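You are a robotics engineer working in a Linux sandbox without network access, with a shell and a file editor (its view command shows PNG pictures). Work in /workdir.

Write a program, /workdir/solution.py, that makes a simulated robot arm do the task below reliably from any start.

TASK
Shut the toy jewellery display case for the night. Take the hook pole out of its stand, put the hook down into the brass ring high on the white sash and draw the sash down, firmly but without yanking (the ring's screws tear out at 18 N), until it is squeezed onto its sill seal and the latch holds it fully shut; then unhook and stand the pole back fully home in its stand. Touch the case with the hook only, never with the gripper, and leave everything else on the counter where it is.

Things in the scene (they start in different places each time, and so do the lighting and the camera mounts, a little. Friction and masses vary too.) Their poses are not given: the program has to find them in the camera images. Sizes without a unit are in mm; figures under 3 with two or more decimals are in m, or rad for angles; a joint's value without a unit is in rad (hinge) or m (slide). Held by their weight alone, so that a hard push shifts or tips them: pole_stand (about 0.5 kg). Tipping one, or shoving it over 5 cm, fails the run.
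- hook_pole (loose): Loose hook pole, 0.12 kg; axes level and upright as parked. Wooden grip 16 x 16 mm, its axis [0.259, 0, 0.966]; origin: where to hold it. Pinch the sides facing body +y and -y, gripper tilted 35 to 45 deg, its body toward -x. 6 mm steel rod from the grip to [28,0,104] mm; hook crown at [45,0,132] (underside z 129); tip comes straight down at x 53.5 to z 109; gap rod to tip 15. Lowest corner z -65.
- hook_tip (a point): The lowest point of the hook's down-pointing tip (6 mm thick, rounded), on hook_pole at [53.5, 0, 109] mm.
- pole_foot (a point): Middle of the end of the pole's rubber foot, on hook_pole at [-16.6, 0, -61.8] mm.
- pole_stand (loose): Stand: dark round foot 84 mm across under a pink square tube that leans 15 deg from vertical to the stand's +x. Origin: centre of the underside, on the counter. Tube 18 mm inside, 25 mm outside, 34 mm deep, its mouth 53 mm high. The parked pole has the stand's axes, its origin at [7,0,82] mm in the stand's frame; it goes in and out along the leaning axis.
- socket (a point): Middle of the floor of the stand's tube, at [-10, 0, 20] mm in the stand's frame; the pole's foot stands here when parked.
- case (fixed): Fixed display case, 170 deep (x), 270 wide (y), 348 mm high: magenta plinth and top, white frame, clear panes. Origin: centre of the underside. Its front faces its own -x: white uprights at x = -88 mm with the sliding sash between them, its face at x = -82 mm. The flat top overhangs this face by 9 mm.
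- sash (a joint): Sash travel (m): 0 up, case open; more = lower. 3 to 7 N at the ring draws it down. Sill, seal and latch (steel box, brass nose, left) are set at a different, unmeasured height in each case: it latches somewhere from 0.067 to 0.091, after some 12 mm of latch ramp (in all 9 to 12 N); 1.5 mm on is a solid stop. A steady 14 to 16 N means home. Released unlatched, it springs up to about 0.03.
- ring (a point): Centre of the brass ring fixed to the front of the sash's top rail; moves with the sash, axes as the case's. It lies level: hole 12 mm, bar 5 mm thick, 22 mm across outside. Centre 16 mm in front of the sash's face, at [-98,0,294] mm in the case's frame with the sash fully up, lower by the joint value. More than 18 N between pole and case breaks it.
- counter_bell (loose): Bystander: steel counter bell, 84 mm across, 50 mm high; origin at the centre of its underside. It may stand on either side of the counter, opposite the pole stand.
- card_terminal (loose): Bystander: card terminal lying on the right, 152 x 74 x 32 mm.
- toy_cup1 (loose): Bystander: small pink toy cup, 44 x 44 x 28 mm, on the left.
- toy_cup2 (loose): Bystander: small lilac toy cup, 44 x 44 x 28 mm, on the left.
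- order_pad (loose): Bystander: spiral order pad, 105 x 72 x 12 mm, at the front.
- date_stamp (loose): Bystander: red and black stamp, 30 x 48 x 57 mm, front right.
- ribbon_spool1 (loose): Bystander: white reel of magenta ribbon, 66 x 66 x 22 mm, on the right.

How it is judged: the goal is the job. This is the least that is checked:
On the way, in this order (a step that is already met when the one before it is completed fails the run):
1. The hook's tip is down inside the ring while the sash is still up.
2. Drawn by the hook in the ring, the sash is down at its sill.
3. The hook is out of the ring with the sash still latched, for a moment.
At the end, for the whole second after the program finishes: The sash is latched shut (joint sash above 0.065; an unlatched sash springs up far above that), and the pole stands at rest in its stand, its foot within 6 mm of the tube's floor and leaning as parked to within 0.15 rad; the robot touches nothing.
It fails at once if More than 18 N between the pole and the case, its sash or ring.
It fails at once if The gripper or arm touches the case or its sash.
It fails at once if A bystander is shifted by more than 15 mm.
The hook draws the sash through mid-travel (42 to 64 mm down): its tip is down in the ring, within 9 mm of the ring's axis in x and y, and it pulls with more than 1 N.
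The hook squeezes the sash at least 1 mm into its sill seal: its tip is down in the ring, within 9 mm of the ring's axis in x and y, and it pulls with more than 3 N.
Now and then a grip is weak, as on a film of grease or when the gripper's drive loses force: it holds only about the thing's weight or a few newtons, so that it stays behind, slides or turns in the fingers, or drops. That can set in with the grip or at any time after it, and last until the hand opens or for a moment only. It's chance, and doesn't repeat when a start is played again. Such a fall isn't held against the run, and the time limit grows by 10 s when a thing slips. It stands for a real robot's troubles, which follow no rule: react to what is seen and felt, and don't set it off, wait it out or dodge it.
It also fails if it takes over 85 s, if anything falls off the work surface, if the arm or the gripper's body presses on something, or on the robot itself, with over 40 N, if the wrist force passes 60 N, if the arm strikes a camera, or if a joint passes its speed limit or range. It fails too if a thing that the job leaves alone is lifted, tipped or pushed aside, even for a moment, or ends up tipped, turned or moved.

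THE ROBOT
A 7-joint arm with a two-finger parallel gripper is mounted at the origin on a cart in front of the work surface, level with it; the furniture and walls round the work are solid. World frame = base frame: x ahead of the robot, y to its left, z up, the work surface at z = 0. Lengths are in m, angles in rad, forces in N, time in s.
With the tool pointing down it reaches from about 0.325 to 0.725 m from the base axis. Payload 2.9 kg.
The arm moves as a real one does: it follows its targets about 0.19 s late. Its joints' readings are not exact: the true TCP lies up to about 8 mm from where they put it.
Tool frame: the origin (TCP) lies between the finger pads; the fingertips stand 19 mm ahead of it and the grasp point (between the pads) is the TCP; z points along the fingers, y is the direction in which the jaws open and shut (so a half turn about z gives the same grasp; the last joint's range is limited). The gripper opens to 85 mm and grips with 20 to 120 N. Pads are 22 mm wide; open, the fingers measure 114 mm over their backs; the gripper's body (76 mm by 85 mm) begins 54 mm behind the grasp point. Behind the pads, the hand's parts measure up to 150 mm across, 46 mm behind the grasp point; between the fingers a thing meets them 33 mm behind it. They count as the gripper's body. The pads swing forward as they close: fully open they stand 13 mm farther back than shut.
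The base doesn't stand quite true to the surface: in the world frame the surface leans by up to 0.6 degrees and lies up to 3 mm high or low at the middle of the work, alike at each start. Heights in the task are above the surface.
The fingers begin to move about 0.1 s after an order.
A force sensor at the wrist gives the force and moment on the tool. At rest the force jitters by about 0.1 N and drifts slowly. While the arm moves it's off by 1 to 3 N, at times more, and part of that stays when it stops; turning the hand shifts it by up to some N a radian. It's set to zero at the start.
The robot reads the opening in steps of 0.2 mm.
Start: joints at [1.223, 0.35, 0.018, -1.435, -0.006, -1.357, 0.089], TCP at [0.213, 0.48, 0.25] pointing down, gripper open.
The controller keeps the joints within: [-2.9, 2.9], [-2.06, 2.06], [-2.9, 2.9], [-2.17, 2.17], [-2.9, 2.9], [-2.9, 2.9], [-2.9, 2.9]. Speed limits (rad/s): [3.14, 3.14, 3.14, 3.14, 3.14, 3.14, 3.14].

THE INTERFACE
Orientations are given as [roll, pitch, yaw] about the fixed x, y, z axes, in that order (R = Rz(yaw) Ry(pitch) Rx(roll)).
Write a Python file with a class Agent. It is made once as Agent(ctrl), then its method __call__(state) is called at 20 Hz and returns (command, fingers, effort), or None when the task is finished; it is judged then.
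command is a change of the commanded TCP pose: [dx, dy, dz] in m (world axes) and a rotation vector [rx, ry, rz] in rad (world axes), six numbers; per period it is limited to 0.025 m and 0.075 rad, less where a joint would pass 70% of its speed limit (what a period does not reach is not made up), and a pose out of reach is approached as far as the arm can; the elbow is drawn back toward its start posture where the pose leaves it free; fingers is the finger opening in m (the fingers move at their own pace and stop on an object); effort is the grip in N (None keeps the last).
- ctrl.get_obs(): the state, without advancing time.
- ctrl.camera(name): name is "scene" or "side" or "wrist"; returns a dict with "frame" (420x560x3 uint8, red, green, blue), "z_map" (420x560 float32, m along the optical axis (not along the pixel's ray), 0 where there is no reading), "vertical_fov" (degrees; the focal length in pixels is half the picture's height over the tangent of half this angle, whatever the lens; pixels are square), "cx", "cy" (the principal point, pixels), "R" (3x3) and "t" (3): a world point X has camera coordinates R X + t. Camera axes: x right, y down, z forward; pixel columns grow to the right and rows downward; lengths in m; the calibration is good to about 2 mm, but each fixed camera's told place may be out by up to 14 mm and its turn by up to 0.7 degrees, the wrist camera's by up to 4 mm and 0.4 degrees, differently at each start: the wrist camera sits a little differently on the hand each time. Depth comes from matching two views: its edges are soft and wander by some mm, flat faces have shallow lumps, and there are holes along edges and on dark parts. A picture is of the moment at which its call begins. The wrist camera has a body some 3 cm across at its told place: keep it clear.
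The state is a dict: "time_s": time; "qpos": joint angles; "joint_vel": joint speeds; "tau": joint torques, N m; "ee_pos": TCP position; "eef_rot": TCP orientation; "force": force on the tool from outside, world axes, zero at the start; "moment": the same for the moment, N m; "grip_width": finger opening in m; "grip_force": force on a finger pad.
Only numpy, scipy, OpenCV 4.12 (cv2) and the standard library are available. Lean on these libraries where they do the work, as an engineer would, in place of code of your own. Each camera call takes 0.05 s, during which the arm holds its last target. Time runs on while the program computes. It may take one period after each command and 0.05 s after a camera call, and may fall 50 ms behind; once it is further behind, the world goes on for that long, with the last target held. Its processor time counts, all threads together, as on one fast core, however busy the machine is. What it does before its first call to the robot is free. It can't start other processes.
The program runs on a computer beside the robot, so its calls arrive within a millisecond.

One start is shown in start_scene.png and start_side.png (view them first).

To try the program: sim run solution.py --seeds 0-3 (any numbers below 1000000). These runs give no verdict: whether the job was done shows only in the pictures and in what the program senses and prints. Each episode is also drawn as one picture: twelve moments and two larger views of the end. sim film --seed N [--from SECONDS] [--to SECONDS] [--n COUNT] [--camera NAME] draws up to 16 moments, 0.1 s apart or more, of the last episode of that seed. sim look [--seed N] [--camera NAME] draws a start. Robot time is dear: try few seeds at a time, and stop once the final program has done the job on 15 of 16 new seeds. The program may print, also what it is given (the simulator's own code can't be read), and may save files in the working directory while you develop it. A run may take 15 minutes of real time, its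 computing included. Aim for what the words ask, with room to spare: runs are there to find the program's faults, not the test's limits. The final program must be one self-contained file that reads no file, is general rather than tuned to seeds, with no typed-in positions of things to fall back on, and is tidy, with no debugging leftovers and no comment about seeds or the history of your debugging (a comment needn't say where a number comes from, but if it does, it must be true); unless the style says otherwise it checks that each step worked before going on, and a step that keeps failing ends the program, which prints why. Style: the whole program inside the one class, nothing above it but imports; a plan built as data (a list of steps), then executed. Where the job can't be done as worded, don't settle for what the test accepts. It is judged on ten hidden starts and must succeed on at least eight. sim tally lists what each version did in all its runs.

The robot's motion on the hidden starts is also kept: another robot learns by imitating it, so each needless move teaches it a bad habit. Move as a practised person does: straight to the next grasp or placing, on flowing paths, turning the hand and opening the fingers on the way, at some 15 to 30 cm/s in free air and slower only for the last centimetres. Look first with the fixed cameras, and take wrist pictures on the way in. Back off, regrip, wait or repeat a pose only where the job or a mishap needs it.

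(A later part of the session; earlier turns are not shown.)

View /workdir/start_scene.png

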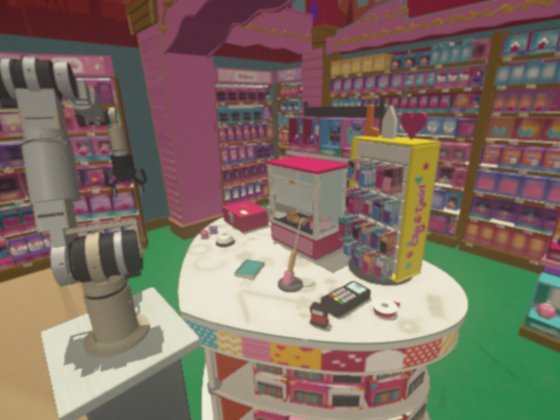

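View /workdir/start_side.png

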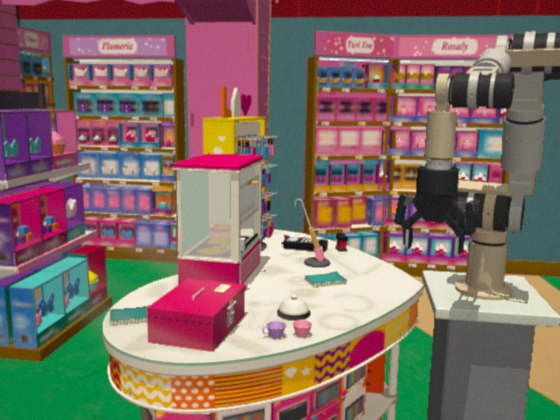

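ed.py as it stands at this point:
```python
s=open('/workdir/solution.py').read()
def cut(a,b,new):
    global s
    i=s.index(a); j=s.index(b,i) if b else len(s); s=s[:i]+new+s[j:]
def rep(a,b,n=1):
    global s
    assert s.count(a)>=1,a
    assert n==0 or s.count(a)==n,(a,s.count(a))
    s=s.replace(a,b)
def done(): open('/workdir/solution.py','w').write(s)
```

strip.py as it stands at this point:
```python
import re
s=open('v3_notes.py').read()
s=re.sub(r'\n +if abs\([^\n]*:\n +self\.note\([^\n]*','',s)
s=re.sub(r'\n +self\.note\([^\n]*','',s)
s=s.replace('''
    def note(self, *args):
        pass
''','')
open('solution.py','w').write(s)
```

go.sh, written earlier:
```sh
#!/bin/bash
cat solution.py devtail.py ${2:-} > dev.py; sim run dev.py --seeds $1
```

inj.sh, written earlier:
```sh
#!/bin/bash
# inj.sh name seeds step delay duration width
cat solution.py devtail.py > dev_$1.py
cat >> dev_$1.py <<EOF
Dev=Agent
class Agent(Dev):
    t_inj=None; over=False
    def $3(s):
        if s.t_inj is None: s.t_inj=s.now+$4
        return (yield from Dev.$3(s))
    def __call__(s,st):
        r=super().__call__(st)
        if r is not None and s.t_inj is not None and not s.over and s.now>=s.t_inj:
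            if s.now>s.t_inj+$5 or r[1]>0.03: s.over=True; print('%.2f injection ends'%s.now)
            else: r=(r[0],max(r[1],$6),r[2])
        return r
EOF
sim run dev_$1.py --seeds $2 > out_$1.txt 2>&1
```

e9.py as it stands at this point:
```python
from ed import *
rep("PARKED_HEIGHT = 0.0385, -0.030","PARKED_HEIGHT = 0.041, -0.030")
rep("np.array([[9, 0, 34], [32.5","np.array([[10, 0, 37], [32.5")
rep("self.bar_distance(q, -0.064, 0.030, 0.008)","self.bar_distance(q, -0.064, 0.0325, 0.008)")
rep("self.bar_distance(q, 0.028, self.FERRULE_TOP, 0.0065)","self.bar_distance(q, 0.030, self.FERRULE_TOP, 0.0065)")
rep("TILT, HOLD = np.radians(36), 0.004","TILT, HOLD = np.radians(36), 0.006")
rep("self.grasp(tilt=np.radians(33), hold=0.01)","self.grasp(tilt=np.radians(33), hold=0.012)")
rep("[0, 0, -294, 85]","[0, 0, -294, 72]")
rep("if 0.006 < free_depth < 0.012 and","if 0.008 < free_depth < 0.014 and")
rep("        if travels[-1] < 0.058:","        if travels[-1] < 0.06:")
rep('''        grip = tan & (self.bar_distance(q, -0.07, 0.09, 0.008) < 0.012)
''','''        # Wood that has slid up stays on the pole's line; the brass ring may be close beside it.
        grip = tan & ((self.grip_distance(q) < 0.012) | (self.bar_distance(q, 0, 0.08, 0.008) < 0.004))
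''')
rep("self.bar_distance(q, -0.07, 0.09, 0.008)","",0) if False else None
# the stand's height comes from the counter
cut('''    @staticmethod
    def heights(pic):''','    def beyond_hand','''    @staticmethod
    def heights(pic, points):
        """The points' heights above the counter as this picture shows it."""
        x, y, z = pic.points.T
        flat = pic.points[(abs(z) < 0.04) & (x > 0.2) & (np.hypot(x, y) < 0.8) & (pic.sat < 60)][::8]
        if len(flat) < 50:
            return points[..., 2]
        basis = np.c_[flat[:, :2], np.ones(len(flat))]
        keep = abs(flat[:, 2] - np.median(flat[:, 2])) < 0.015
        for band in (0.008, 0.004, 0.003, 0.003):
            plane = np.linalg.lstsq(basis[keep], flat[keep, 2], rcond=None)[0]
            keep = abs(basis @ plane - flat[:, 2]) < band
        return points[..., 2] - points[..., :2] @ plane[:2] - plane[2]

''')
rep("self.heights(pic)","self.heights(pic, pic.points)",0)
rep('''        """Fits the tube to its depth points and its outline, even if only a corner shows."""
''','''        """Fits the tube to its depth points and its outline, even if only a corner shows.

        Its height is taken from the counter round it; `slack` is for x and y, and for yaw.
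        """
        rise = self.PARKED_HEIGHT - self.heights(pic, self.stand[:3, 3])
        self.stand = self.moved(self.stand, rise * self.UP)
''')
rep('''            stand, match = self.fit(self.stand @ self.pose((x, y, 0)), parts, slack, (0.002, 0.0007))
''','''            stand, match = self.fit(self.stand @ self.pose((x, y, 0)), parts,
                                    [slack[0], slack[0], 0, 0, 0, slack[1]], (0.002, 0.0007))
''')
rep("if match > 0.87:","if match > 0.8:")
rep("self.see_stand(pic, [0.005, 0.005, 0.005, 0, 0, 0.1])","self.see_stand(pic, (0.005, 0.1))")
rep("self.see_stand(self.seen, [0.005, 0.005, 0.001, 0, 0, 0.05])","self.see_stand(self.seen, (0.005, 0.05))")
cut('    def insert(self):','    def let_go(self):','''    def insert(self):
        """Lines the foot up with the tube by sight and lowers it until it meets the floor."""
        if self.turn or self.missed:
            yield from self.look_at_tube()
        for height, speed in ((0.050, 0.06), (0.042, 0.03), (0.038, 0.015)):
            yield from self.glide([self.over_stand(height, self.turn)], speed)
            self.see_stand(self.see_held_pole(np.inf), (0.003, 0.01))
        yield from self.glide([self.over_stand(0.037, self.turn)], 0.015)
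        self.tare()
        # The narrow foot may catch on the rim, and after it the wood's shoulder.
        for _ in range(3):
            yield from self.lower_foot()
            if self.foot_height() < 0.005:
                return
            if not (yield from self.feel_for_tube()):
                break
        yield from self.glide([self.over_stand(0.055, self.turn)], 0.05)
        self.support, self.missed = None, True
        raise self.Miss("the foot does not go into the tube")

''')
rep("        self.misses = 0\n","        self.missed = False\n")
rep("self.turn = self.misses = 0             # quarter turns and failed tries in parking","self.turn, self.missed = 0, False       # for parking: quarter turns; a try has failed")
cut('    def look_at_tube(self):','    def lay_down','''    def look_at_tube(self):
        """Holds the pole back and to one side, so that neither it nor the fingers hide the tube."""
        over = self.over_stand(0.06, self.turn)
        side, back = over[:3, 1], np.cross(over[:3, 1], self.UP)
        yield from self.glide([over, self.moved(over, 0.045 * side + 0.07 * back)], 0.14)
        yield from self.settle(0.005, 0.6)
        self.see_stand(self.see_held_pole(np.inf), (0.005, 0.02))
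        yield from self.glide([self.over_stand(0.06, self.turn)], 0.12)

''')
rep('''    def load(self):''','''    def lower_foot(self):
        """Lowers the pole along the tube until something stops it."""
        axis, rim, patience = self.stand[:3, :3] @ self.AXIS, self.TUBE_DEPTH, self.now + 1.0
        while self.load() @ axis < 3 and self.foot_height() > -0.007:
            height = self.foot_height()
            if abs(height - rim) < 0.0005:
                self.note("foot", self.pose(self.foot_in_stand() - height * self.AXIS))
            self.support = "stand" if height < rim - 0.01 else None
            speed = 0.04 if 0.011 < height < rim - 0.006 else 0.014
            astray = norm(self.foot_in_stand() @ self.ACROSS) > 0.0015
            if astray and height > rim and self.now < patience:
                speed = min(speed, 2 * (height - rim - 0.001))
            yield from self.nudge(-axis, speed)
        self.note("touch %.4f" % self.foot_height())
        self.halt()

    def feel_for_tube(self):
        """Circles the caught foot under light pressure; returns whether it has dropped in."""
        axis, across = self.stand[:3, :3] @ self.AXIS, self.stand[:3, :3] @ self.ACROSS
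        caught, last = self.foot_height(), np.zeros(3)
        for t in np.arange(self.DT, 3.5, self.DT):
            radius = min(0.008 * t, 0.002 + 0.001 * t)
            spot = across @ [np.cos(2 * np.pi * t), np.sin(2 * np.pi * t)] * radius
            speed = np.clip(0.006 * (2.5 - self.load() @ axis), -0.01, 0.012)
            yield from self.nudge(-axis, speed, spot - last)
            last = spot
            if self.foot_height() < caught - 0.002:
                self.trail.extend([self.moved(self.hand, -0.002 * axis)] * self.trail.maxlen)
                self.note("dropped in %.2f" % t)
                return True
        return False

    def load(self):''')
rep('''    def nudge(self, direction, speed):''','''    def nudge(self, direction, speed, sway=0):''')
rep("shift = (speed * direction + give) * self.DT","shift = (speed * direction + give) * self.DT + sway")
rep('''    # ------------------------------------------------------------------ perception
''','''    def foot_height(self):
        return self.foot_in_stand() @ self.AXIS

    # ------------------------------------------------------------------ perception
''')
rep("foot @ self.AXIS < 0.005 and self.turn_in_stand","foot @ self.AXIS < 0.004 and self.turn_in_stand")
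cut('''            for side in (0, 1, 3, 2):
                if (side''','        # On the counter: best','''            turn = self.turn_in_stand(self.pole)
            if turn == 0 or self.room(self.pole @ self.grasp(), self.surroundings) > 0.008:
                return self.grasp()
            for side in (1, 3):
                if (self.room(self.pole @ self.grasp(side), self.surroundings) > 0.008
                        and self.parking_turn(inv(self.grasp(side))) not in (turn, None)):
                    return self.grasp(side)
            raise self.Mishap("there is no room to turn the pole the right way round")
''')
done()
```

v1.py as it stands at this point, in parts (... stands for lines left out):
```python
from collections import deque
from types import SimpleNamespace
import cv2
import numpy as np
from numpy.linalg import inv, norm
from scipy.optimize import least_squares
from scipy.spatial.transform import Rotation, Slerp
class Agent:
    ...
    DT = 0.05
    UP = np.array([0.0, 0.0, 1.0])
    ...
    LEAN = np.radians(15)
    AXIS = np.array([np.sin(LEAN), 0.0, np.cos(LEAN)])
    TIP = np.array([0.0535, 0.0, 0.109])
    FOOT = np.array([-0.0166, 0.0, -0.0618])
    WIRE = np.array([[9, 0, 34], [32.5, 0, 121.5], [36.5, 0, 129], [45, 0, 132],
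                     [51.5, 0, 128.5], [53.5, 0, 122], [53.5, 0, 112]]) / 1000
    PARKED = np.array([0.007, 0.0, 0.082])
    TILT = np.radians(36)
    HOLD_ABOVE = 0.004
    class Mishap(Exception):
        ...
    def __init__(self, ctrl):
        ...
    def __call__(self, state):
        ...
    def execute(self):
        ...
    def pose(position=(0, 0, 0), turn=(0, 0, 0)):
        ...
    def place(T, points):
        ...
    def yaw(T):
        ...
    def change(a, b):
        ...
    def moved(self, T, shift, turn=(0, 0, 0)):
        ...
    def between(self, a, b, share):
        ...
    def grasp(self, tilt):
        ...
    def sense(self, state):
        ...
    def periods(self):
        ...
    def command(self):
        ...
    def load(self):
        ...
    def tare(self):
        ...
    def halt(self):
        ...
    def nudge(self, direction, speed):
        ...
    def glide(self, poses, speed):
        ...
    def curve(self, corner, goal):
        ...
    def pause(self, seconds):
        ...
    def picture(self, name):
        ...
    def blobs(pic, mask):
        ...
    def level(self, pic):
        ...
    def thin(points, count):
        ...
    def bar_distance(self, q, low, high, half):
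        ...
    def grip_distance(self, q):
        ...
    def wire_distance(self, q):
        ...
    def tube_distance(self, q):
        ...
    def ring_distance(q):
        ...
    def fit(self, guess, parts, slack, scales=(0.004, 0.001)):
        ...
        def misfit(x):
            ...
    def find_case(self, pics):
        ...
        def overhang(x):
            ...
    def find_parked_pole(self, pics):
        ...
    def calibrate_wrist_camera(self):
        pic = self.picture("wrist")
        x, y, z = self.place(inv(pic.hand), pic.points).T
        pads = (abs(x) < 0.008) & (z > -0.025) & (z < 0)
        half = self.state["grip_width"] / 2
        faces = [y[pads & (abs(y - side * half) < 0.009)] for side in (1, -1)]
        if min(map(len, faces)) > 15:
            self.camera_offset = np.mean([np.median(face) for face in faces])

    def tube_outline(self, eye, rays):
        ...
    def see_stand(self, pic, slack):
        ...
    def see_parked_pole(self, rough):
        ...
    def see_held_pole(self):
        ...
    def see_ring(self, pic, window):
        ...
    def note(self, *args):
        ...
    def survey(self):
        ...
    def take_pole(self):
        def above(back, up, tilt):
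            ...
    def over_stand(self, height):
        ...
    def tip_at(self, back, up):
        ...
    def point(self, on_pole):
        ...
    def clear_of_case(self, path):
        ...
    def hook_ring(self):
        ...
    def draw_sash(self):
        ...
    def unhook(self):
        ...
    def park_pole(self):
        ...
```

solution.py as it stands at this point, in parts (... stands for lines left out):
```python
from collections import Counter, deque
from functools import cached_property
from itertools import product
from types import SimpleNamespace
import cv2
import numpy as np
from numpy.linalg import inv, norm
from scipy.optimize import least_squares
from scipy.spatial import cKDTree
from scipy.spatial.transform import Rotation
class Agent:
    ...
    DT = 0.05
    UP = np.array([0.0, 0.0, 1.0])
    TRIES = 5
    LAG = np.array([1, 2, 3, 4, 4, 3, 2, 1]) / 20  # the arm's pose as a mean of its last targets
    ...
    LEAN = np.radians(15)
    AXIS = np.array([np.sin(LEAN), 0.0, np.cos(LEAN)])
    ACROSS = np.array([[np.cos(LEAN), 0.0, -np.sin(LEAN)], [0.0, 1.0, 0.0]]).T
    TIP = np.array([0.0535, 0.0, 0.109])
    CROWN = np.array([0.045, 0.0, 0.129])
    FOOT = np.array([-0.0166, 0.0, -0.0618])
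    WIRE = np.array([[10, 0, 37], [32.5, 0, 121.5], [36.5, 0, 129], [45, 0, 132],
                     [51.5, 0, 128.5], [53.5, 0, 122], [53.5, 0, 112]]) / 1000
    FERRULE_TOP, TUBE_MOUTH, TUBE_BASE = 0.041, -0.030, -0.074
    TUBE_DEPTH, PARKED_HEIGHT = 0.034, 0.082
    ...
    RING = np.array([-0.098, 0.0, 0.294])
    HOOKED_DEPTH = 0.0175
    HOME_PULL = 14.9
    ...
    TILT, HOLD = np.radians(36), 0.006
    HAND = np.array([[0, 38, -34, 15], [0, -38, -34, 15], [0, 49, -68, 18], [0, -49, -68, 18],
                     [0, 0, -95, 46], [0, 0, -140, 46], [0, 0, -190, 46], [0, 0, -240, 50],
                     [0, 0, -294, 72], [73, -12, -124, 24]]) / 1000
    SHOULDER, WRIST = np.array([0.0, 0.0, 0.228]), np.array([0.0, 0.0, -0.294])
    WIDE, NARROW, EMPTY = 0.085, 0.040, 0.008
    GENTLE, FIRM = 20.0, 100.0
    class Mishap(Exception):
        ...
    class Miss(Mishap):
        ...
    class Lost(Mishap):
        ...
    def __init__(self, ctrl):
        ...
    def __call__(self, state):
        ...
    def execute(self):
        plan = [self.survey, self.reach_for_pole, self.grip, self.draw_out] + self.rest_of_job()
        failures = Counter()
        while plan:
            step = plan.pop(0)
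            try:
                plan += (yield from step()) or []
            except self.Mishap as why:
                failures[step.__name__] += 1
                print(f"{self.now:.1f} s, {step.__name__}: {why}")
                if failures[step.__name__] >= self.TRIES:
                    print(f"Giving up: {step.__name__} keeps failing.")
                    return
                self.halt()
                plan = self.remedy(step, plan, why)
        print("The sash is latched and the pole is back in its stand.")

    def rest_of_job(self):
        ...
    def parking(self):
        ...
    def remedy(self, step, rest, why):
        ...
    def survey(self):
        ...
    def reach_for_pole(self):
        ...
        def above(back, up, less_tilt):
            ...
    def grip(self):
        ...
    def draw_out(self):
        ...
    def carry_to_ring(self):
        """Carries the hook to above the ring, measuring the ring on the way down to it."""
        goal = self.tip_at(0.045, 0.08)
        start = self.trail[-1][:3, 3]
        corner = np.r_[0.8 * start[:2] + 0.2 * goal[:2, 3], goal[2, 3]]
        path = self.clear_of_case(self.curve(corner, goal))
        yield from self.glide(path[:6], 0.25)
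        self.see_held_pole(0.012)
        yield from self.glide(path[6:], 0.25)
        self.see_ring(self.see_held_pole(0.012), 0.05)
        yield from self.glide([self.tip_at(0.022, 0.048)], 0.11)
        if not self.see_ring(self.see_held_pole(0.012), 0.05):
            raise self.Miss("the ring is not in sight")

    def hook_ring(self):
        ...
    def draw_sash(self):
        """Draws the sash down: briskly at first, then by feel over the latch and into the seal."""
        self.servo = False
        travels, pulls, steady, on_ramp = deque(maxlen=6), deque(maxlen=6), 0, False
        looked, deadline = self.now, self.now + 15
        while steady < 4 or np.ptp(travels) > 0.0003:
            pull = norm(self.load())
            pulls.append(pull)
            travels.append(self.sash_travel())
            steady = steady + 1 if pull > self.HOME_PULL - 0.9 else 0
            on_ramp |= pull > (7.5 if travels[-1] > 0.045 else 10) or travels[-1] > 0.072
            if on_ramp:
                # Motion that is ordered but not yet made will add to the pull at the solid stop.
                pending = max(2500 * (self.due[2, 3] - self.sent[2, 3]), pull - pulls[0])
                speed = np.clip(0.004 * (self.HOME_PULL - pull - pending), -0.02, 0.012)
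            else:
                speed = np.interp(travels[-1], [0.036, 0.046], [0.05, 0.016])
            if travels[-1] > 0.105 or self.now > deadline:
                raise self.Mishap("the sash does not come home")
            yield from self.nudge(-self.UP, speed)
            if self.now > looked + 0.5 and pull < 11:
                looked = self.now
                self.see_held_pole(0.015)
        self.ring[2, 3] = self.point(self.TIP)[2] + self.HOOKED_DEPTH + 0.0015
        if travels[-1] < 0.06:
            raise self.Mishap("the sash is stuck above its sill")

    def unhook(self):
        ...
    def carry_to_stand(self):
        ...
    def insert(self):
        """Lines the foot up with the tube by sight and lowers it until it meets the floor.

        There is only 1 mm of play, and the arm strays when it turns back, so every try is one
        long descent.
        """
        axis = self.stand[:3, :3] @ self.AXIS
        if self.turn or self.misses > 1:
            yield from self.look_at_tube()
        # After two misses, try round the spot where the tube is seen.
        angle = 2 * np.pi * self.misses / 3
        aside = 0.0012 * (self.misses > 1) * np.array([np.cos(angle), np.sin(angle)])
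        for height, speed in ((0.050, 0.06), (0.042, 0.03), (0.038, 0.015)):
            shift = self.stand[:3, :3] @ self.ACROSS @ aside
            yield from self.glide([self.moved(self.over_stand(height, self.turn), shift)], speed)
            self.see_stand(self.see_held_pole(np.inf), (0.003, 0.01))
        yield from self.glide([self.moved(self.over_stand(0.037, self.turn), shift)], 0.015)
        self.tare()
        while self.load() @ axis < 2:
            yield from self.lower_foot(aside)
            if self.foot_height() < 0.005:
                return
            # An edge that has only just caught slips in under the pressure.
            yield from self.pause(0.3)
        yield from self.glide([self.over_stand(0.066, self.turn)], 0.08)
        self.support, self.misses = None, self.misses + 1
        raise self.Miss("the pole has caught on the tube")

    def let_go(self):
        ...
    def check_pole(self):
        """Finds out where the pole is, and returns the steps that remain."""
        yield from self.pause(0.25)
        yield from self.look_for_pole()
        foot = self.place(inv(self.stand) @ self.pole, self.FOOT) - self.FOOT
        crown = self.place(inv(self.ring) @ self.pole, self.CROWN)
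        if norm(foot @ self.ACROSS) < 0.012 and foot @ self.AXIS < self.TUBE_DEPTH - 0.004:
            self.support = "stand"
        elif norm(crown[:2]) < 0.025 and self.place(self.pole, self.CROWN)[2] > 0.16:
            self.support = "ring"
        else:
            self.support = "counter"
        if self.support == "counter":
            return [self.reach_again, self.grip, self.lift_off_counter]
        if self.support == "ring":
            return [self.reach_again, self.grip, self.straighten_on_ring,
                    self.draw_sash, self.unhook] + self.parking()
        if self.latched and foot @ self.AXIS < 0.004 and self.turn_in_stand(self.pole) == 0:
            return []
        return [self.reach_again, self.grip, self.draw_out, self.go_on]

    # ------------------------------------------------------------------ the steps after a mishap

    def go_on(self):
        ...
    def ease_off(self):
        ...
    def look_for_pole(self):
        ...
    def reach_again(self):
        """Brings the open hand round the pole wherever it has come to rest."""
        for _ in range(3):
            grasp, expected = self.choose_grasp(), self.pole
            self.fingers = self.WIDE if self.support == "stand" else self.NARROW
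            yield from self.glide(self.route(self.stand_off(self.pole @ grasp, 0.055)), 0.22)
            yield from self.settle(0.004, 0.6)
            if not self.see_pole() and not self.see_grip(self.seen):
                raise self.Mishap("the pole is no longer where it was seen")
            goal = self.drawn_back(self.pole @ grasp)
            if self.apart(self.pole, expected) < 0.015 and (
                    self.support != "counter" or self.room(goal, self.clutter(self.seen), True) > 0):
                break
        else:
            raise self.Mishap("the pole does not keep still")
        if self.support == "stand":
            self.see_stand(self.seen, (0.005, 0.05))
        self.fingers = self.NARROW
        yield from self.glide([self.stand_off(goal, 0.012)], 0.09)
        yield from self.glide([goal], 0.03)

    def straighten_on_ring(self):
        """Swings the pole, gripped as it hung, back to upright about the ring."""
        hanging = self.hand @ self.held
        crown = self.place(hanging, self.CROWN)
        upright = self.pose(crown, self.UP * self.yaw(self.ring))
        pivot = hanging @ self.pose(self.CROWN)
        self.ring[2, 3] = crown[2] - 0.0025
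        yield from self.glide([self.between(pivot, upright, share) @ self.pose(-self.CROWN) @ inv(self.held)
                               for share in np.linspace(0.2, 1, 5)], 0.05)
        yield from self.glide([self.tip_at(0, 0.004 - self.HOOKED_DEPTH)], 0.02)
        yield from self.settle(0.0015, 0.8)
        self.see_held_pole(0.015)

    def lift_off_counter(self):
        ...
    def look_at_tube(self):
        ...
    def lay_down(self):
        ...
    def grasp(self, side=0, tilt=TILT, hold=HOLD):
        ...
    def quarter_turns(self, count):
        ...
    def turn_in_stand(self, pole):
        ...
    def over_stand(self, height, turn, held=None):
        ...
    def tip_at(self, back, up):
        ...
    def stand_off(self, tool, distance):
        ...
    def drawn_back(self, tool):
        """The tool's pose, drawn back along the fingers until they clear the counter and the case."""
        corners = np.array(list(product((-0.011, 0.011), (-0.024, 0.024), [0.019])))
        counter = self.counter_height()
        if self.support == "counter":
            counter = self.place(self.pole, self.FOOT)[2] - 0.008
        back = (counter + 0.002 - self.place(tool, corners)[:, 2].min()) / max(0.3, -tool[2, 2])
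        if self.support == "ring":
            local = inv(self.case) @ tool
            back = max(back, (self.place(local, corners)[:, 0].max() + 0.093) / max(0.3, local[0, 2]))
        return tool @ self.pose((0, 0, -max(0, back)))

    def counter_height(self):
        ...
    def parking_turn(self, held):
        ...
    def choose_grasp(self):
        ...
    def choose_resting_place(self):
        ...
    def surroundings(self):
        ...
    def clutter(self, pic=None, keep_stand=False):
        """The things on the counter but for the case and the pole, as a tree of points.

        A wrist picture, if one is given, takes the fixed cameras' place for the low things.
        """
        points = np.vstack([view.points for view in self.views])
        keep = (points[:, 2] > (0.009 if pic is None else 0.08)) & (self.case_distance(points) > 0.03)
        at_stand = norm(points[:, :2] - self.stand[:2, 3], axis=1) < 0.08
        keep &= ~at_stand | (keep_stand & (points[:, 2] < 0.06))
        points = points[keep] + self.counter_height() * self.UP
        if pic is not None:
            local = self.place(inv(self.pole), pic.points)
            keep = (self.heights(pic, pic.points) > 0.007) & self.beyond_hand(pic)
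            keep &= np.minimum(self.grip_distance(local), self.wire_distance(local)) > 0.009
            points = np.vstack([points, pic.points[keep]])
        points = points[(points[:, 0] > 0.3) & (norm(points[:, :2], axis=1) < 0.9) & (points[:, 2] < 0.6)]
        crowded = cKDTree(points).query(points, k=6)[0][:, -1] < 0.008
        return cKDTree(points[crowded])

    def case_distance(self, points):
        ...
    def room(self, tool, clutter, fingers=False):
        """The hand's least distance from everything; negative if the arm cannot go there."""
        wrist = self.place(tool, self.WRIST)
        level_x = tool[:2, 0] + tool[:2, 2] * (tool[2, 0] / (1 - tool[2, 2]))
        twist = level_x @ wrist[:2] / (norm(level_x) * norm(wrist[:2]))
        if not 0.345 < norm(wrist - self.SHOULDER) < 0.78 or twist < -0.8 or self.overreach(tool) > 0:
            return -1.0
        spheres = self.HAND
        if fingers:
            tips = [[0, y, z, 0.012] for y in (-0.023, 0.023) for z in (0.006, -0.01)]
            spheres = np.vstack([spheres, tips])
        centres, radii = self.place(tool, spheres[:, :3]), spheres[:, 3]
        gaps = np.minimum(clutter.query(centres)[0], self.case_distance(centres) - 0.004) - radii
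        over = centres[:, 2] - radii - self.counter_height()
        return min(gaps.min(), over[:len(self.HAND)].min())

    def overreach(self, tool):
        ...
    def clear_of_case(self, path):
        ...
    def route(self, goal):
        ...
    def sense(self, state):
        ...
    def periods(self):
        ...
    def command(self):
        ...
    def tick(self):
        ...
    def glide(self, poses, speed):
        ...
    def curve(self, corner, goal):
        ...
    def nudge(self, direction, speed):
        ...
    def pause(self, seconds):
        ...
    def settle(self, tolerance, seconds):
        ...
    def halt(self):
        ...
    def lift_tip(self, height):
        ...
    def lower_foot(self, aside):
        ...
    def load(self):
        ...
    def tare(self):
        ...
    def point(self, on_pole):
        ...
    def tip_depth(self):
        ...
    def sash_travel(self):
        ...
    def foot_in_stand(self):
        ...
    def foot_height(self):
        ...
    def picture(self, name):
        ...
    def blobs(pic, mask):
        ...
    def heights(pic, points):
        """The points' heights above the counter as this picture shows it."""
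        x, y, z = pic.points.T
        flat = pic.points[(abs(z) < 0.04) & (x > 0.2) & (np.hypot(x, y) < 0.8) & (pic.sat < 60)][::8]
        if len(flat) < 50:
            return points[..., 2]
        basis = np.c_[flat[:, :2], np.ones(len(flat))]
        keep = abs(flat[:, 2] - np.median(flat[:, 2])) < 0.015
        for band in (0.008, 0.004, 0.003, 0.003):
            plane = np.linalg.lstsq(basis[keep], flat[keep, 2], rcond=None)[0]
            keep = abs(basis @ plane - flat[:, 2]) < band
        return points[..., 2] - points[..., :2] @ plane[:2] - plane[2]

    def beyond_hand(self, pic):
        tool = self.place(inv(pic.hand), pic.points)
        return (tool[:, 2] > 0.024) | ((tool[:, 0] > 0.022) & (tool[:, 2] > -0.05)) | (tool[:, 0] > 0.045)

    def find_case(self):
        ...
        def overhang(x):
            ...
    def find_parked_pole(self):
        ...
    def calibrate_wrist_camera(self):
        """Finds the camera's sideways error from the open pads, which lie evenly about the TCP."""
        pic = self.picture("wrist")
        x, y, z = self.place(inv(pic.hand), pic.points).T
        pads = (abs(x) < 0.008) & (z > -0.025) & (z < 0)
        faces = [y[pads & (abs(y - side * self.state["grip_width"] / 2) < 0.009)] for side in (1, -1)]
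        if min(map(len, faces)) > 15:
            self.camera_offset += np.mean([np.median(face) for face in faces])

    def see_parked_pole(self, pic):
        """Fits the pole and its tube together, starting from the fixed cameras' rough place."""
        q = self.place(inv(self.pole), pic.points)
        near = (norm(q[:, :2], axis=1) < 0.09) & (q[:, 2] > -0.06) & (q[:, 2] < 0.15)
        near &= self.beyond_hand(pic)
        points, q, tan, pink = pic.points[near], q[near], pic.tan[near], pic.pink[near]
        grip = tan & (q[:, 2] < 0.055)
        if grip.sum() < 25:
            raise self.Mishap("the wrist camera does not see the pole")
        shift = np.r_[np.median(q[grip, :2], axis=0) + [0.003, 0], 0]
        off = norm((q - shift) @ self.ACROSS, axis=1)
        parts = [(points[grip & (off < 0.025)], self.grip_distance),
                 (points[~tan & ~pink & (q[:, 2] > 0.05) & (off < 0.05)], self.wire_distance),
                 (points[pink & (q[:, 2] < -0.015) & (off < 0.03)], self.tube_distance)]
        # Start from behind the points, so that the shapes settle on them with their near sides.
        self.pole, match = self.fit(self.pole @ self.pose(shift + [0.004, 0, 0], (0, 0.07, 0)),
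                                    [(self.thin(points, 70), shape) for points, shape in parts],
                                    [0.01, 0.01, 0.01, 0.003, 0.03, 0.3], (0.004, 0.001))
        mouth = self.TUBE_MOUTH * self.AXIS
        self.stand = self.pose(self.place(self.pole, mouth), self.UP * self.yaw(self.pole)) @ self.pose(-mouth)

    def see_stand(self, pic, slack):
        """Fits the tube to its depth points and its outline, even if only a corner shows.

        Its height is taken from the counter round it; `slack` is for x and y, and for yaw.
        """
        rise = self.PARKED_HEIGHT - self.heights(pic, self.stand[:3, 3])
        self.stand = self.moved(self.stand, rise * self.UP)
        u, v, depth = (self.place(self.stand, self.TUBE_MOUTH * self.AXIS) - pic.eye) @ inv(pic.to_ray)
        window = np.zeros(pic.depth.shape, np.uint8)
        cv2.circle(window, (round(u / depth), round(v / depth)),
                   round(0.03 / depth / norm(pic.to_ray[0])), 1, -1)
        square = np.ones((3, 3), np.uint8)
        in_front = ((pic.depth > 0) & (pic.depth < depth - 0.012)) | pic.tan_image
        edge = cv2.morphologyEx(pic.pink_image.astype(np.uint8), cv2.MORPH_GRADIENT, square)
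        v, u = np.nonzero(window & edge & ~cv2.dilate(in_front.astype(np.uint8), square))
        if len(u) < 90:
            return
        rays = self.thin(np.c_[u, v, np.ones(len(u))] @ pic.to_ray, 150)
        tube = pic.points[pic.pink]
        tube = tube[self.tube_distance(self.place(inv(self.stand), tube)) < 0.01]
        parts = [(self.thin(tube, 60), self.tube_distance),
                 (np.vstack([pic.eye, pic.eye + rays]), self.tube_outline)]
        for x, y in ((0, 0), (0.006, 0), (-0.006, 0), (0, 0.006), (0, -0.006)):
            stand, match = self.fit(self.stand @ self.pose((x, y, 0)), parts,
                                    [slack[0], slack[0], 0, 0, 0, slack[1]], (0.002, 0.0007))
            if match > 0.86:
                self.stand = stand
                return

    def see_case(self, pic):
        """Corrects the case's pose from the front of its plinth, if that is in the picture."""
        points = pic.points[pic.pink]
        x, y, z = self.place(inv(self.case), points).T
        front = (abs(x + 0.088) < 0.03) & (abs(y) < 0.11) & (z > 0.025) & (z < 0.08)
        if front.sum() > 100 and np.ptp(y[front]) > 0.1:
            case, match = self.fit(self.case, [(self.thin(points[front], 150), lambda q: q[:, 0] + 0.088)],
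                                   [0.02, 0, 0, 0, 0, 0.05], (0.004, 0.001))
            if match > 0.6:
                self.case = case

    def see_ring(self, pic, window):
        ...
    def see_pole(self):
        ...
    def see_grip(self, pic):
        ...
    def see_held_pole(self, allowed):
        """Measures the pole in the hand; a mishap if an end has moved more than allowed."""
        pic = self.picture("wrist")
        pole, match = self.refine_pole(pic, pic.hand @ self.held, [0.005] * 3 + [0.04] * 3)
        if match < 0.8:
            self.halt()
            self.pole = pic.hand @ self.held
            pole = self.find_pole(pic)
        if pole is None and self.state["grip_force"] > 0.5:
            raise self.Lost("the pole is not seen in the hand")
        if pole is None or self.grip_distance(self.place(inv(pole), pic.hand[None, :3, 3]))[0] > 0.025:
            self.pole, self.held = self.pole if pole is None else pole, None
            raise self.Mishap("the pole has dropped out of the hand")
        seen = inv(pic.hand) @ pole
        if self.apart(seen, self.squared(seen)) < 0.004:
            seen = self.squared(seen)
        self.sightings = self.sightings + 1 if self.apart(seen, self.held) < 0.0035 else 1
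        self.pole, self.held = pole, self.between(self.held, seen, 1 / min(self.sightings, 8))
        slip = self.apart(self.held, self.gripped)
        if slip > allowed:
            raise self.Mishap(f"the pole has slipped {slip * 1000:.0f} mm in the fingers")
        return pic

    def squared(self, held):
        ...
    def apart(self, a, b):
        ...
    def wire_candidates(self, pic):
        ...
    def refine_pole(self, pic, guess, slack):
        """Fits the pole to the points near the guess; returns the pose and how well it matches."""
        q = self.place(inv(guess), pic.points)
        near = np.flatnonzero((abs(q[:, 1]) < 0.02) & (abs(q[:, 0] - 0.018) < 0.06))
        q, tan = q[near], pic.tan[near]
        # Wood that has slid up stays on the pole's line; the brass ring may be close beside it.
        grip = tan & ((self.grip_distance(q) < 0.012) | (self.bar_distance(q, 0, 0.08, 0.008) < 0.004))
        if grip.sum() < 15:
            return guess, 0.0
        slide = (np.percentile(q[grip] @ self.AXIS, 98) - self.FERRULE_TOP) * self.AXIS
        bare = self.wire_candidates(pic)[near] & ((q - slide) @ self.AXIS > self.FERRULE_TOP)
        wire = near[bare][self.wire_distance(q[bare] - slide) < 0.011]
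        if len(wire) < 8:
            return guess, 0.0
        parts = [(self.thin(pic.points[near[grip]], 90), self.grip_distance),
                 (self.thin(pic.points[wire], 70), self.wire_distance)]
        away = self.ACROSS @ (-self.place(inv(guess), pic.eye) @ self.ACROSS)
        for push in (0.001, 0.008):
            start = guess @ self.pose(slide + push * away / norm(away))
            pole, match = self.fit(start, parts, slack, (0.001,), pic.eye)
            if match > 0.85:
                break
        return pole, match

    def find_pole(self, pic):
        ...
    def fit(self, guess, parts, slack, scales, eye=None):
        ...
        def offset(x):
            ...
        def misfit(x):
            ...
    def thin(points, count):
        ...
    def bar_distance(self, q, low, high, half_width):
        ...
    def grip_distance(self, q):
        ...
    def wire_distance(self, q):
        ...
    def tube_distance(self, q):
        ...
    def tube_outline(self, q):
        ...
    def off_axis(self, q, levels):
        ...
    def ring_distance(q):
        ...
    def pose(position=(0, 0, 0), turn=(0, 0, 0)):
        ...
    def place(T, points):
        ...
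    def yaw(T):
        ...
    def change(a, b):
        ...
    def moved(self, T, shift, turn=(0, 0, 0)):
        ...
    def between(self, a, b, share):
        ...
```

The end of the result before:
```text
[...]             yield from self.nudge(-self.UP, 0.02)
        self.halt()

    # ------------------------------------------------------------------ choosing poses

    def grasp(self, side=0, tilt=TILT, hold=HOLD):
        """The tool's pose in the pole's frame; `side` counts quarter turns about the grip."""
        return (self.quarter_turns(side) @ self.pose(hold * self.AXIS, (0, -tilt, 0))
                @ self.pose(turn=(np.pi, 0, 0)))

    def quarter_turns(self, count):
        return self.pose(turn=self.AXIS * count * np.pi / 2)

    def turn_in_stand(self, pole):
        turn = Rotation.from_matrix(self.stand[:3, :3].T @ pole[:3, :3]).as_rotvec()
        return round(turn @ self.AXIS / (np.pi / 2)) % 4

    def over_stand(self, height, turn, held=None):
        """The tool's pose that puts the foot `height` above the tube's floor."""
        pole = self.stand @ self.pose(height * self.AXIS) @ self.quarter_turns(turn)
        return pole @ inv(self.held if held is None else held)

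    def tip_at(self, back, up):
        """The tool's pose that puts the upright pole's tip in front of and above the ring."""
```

```bash
cd /workdir && sed -i 's/solution.py/v3_notes.py/g' ed.py go.sh inj.sh && cat > e13.py <<'EOF'
from ed import *
rep('''            self.see_held_pole(0.012)
            yield from self.lift_tip(0.004)''','''            self.see_held_pole(0.012 if free_depth > 0.010 else np.inf)
            yield from self.lift_tip(0.004)''')
rep('''        axis = self.stand[:3, :3] @ self.AXIS
        if self.turn or self.misses > 1:''','''        axis, across = self.stand[:3, :3] @ self.AXIS, self.stand[:3, :3] @ self.ACROSS
        if self.turn or self.misses > 1:''')
rep('''        for height, speed in ((0.050, 0.06), (0.042, 0.03), (0.038, 0.015)):
            shift = self.stand[:3, :3] @ self.ACROSS @ aside
''','''        shift = across @ aside
        for height, speed in ((0.050, 0.06), (0.042, 0.03), (0.038, 0.015)):
''')
rep('''            self.support = "counter"
''','''            self.support = "counter"
''')
rep('''            if self.apart(self.pole, expected) < 0.015 and (
                    self.support != "counter" or self.room(goal, self.clutter(self.seen), True) > 0):
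                break
''','''            free = self.support != "counter" or self.room(goal, self.clutter(self.seen), True) > 0
            if free and self.apart(self.pole, expected) < 0.015:
                break
''')
rep('''        yield from self.glide([self.between(pivot, upright, share) @ self.pose(-self.CROWN) @ inv(self.held)
                               for share in np.linspace(0.2, 1, 5)], 0.05)
''','''        to_tool = self.pose(-self.CROWN) @ inv(self.held)
        swing = [self.between(pivot, upright, share) @ to_tool for share in np.linspace(0.2, 1, 5)]
        yield from self.glide(swing, 0.05)
''')
rep('''        """The tool's pose, drawn back along the fingers until they clear the counter and the case."""''','''        """The tool's pose, drawn back along the fingers until they clear counter and case."""''')
rep('''            back = max(back, (self.place(local, corners)[:, 0].max() + 0.093) / max(0.3, local[0, 2]))
''','''            excess = self.place(local, corners)[:, 0].max() + 0.093
            back = max(back, excess / max(0.3, local[0, 2]))
''')
rep('''        keep = (points[:, 2] > (0.009 if pic is None else 0.08)) & (self.case_distance(points) > 0.03)
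''','''        lowest = 0.009 if pic is None else 0.08
        keep = (points[:, 2] > lowest) & (self.case_distance(points) > 0.03)
''')
rep('''        points = points[(points[:, 0] > 0.3) & (norm(points[:, :2], axis=1) < 0.9) & (points[:, 2] < 0.6)]
''','''        x, y, z = points.T
        points = points[(x > 0.3) & (np.hypot(x, y) < 0.9) & (z < 0.6)]
''')
rep('''        if not 0.345 < norm(wrist - self.SHOULDER) < 0.78 or twist < -0.8 or self.overreach(tool) > 0:
''','''        reach = norm(wrist - self.SHOULDER)
        if not 0.345 < reach < 0.78 or twist < -0.8 or self.overreach(tool) > 0:
''')
rep('''        flat = pic.points[(abs(z) < 0.04) & (x > 0.2) & (np.hypot(x, y) < 0.8) & (pic.sat < 60)][::8]
''','''        pale = (abs(z) < 0.04) & (x > 0.2) & (np.hypot(x, y) < 0.8) & (pic.sat < 60)
        flat = pic.points[pale][::8]
''')
rep('''        tool = self.place(inv(pic.hand), pic.points)
        return (tool[:, 2] > 0.024) | ((tool[:, 0] > 0.022) & (tool[:, 2] > -0.05)) | (tool[:, 0] > 0.045)
''','''        x, _, z = self.place(inv(pic.hand), pic.points).T
        return (z > 0.024) | ((x > 0.022) & (z > -0.05)) | (x > 0.045)
''')
rep('''        faces = [y[pads & (abs(y - side * self.state["grip_width"] / 2) < 0.009)] for side in (1, -1)]
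''','''        half = self.state["grip_width"] / 2
        faces = [y[pads & (abs(y - side) < 0.009)] for side in (half, -half)]
''')
rep('''        self.stand = self.pose(self.place(self.pole, mouth), self.UP * self.yaw(self.pole)) @ self.pose(-mouth)
''','''        at_mouth = self.pose(self.place(self.pole, mouth), self.UP * self.yaw(self.pole))
        self.stand = at_mouth @ self.pose(-mouth)
''')
rep('''        u, v, depth = (self.place(self.stand, self.TUBE_MOUTH * self.AXIS) - pic.eye) @ inv(pic.to_ray)
''','''        mouth = self.place(self.stand, self.TUBE_MOUTH * self.AXIS)
        u, v, depth = (mouth - pic.eye) @ inv(pic.to_ray)
''')
rep('''            case, match = self.fit(self.case, [(self.thin(points[front], 150), lambda q: q[:, 0] + 0.088)],
                                   [0.02, 0, 0, 0, 0, 0.05], (0.004, 0.001))
''','''            parts = [(self.thin(points[front], 150), lambda q: q[:, 0] + 0.088)]
            case, match = self.fit(self.case, parts, [0.02, 0, 0, 0, 0, 0.05], (0.004, 0.001))
''')
rep('''        if pole is None or self.grip_distance(self.place(inv(pole), pic.hand[None, :3, 3]))[0] > 0.025:
''','''        tcp = pic.hand[None, :3, 3]
        if pole is None or self.grip_distance(self.place(inv(pole), tcp))[0] > 0.025:
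''')
rep('''        grip = tan & ((self.grip_distance(q) < 0.012) | (self.bar_distance(q, 0, 0.08, 0.008) < 0.004))
''','''        in_line = self.bar_distance(q, 0, 0.08, 0.008) < 0.004
        grip = tan & (in_line | (self.grip_distance(q) < 0.012))
''')
rep('''        if norm(foot @ self.ACROSS) < 0.012 and foot @ self.AXIS < self.TUBE_DEPTH - 0.004:
            self.support = "stand"
        elif norm(crown[:2]) < 0.025 and self.place(self.pole, self.CROWN)[2] > 0.16:
            self.support = "ring"
        else:
            self.support = "counter"
        self.note("found on " + self.support, self.pole)
        self.note("foot", self.pose(foot))
        if self.support == "counter":
            return [self.reach_again, self.grip, self.lift_off_counter]
        if self.support == "ring":
            return [self.reach_again, self.grip, self.straighten_on_ring,
                    self.draw_sash, self.unhook] + self.parking()
        if self.latched and foot @ self.AXIS < 0.004 and self.turn_in_stand(self.pole) == 0:
            return []
        return [self.reach_again, self.grip, self.draw_out, self.go_on]
''','''        self.note("found", self.pole)
        self.note("foot", self.pose(foot))
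        if norm(foot @ self.ACROSS) < 0.012 and foot @ self.AXIS < self.TUBE_DEPTH - 0.004:
            if self.latched and foot @ self.AXIS < 0.004 and self.turn_in_stand(self.pole) == 0:
                return []
            self.support, rest = "stand", [self.draw_out, self.go_on]
        elif norm(crown[:2]) < 0.025 and self.place(self.pole, self.CROWN)[2] > 0.16:
            self.support = "ring"
            rest = [self.straighten_on_ring, self.draw_sash, self.unhook] + self.parking()
        else:
            self.support, rest = "counter", [self.lift_off_counter]
        print(f"{self.now:.1f} s: taking the pole again from the {self.support}")
        return [self.reach_again, self.grip] + rest
''')
rep('''        print("The sash is latched and the pole is back in its stand.")''','''        print(f"{self.now:.1f} s: the sash is latched and the pole is back in its stand.")''')
rep('''        if travels[-1] < 0.06:
            raise self.Mishap("the sash is stuck above its sill")
''','''        if travels[-1] < 0.06:
            raise self.Mishap("the sash is stuck above its sill")
        print(f"{self.now:.1f} s: the sash is home, {travels[-1] * 1000:.0f} mm down, at {pull:.1f} N")
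''')
rep('''print(f"{self.now:.1f} s: the sash is home, {travels[-1] * 1000:.0f} mm down, at {pull:.1f} N")''','''print(f"{self.now:.1f} s: sash home, {travels[-1] * 1000:.0f} mm down, at {pull:.1f} N")''')
done()
EOF
python3 e13.py && python3 strip.py; awk 'length>100{print FILENAME": "FNR": "length}' solution.py; python3 -m pyflakes solution.py; sim run solution.py --seeds 100-103
```

```text
seed 100: ran (20.65 s, 0.1 s of it while the program computed)
  peaks (forces smoothed over 0.04 s; joint_speed as a share of its limit): {'wrist_N': 13.38, 'joint_speed': 0.25}
  printed:
    13.2 s: sash home, 81 mm down, at 14.6 N
    19.3 s: the sash is latched and the pole is back in its stand.
seed 101: ran (22.78 s, 0.13 s of it while the program computed)
  peaks (forces smoothed over 0.04 s; joint_speed as a share of its limit): {'wrist_N': 13.85, 'joint_speed': 0.46}
  printed:
    14.8 s: sash home, 86 mm down, at 14.3 N
    21.4 s: the sash is latched and the pole is back in its stand.
seed 102: ran (23.88 s, 0.13 s of it while the program computed)
  peaks (forces smoothed over 0.04 s; joint_speed as a share of its limit): {'wrist_N': 13.15, 'joint_speed': 0.41}
  printed:
    15.4 s: sash home, 92 mm down, at 14.2 N
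    22.5 s: the sash is latched and the pole is back in its stand.
seed 103: ran (22.57 s, 0.12 s of it while the program computed)
  peaks (forces smoothed over 0.04 s; joint_speed as a share of its limit): {'wrist_N': 13.71, 'joint_speed': 0.41}
  printed:
    14.6 s: sash home, 89 mm down, at 14.1 N
    21.2 s: the sash is latched and the pole is back in its stand.
seed 100 drawn, picture: /workdir/pics/film_56_100.png
seed 101 drawn, picture: /workdir/pics/film_56_101.png
seed 102 drawn, picture: /workdir/pics/film_56_102.png
seed 103 drawn, picture: /workdir/pics/film_56_103.png
4 run
```

View /workdir/pics/film_56_100.png

```bash
cd /workdir && sim run solution.py --seeds 104-109
```

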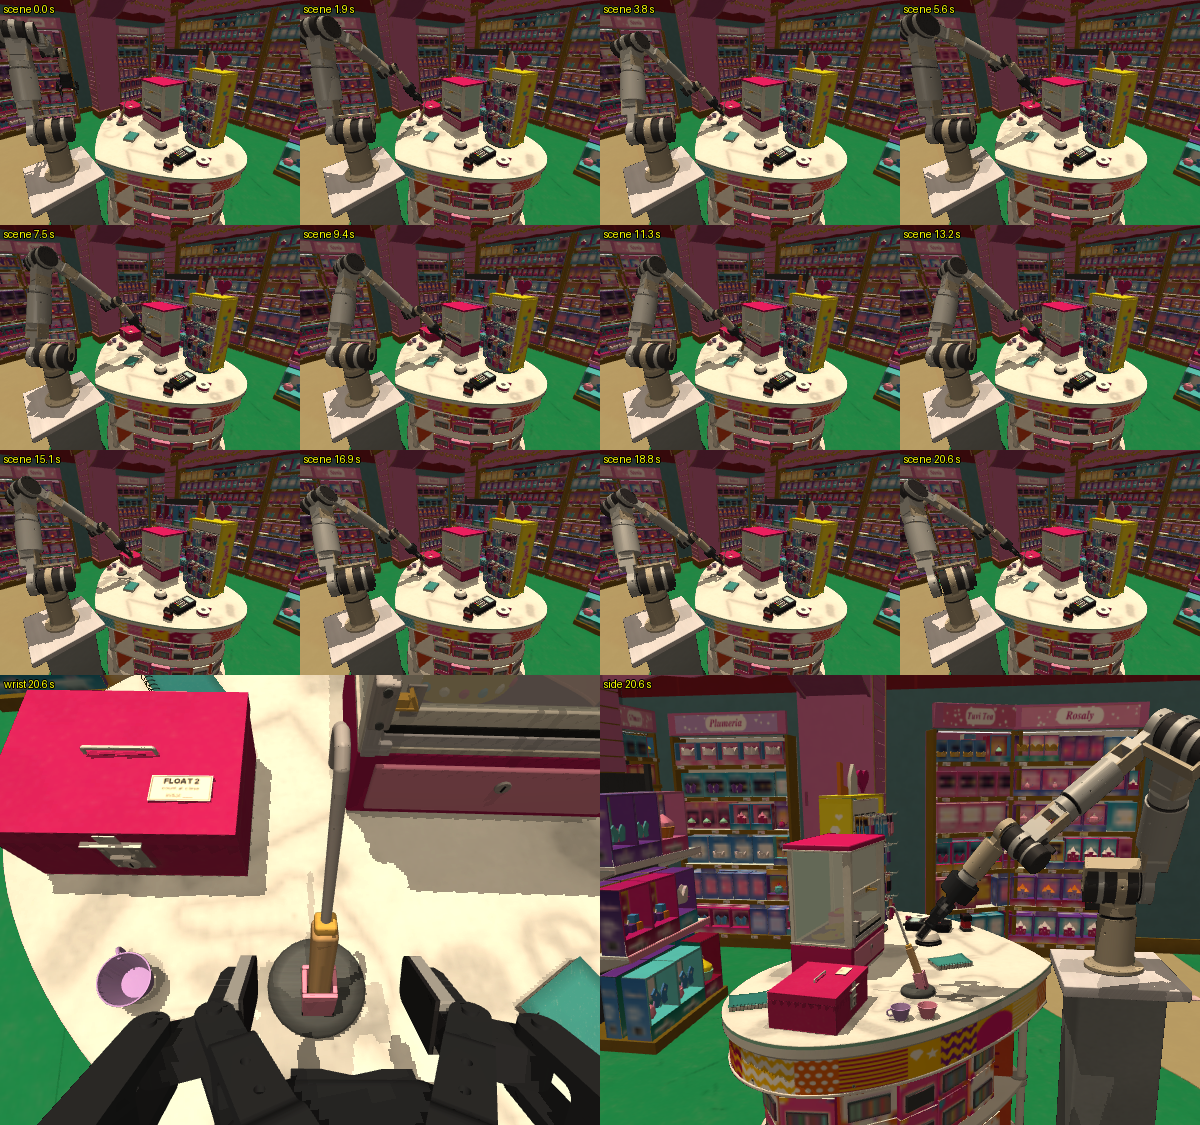

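```text
seed 104: ran (21.61 s, 0.16 s of it while the program computed)
  peaks (forces smoothed over 0.04 s; joint_speed as a share of its limit): {'wrist_N': 13.18, 'joint_speed': 0.3}
  printed:
    13.9 s: sash home, 86 mm down, at 14.5 N
    20.2 s: the sash is latched and the pole is back in its stand.
seed 105: ran (24.17 s, 0.17 s of it while the program computed)
  peaks (forces smoothed over 0.04 s; joint_speed as a share of its limit): {'wrist_N': 12.82, 'joint_speed': 0.52}
  printed:
    15.5 s: sash home, 83 mm down, at 14.0 N
    22.8 s: the sash is latched and the pole is back in its stand.
seed 106: ran (21.34 s, 0.14 s of it while the program computed)
  peaks (forces smoothed over 0.04 s; joint_speed as a share of its limit): {'wrist_N': 14.14, 'joint_speed': 0.44}
  printed:
    12.9 s: sash home, 81 mm down, at 14.2 N
    20.0 s: the sash is latched and the pole is back in its stand.
seed 107: ran (31.14 s, 0.14 s of it while the program computed)
  peaks (forces smoothed over 0.04 s; joint_speed as a share of its limit): {'wrist_N': 14.34, 'joint_speed': 0.37}
  printed:
    14.8 s: sash home, 87 mm down, at 14.6 N
    21.1 s, insert: the pole has caught on the tube
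    23.5 s, insert: the pole has caught on the tube
    29.8 s: the sash is latched and the pole is back in its stand.
seed 108: ran (24.85 s, 0.05 s of it while the program computed)
  peaks (forces smoothed over 0.04 s; joint_speed as a share of its limit): {'wrist_N': 13.4, 'joint_speed': 0.5}
  printed:
    16.1 s: sash home, 90 mm down, at 14.4 N
    23.5 s: the sash is latched and the pole is back in its stand.
seed 109: ran (21.07 s, 0.12 s of it while the program computed)
  peaks (forces smoothed over 0.04 s; joint_speed as a share of its limit): {'wrist_N': 12.99, 'joint_speed': 0.31}
  printed:
    13.3 s: sash home, 89 mm down, at 14.2 N
    19.7 s: the sash is latched and the pole is back in its stand.
seed 104 drawn, picture: /workdir/pics/film_62_104.png
seed 105 drawn, picture: /workdir/pics/film_62_105.png
seed 106 drawn, picture: /workdir/pics/film_62_106.png
seed 107 drawn, picture: /workdir/pics/film_62_107.png
seed 108 drawn, picture: /workdir/pics/film_62_108.png
seed 109 drawn, picture: /workdir/pics/film_62_109.png
6 run
```

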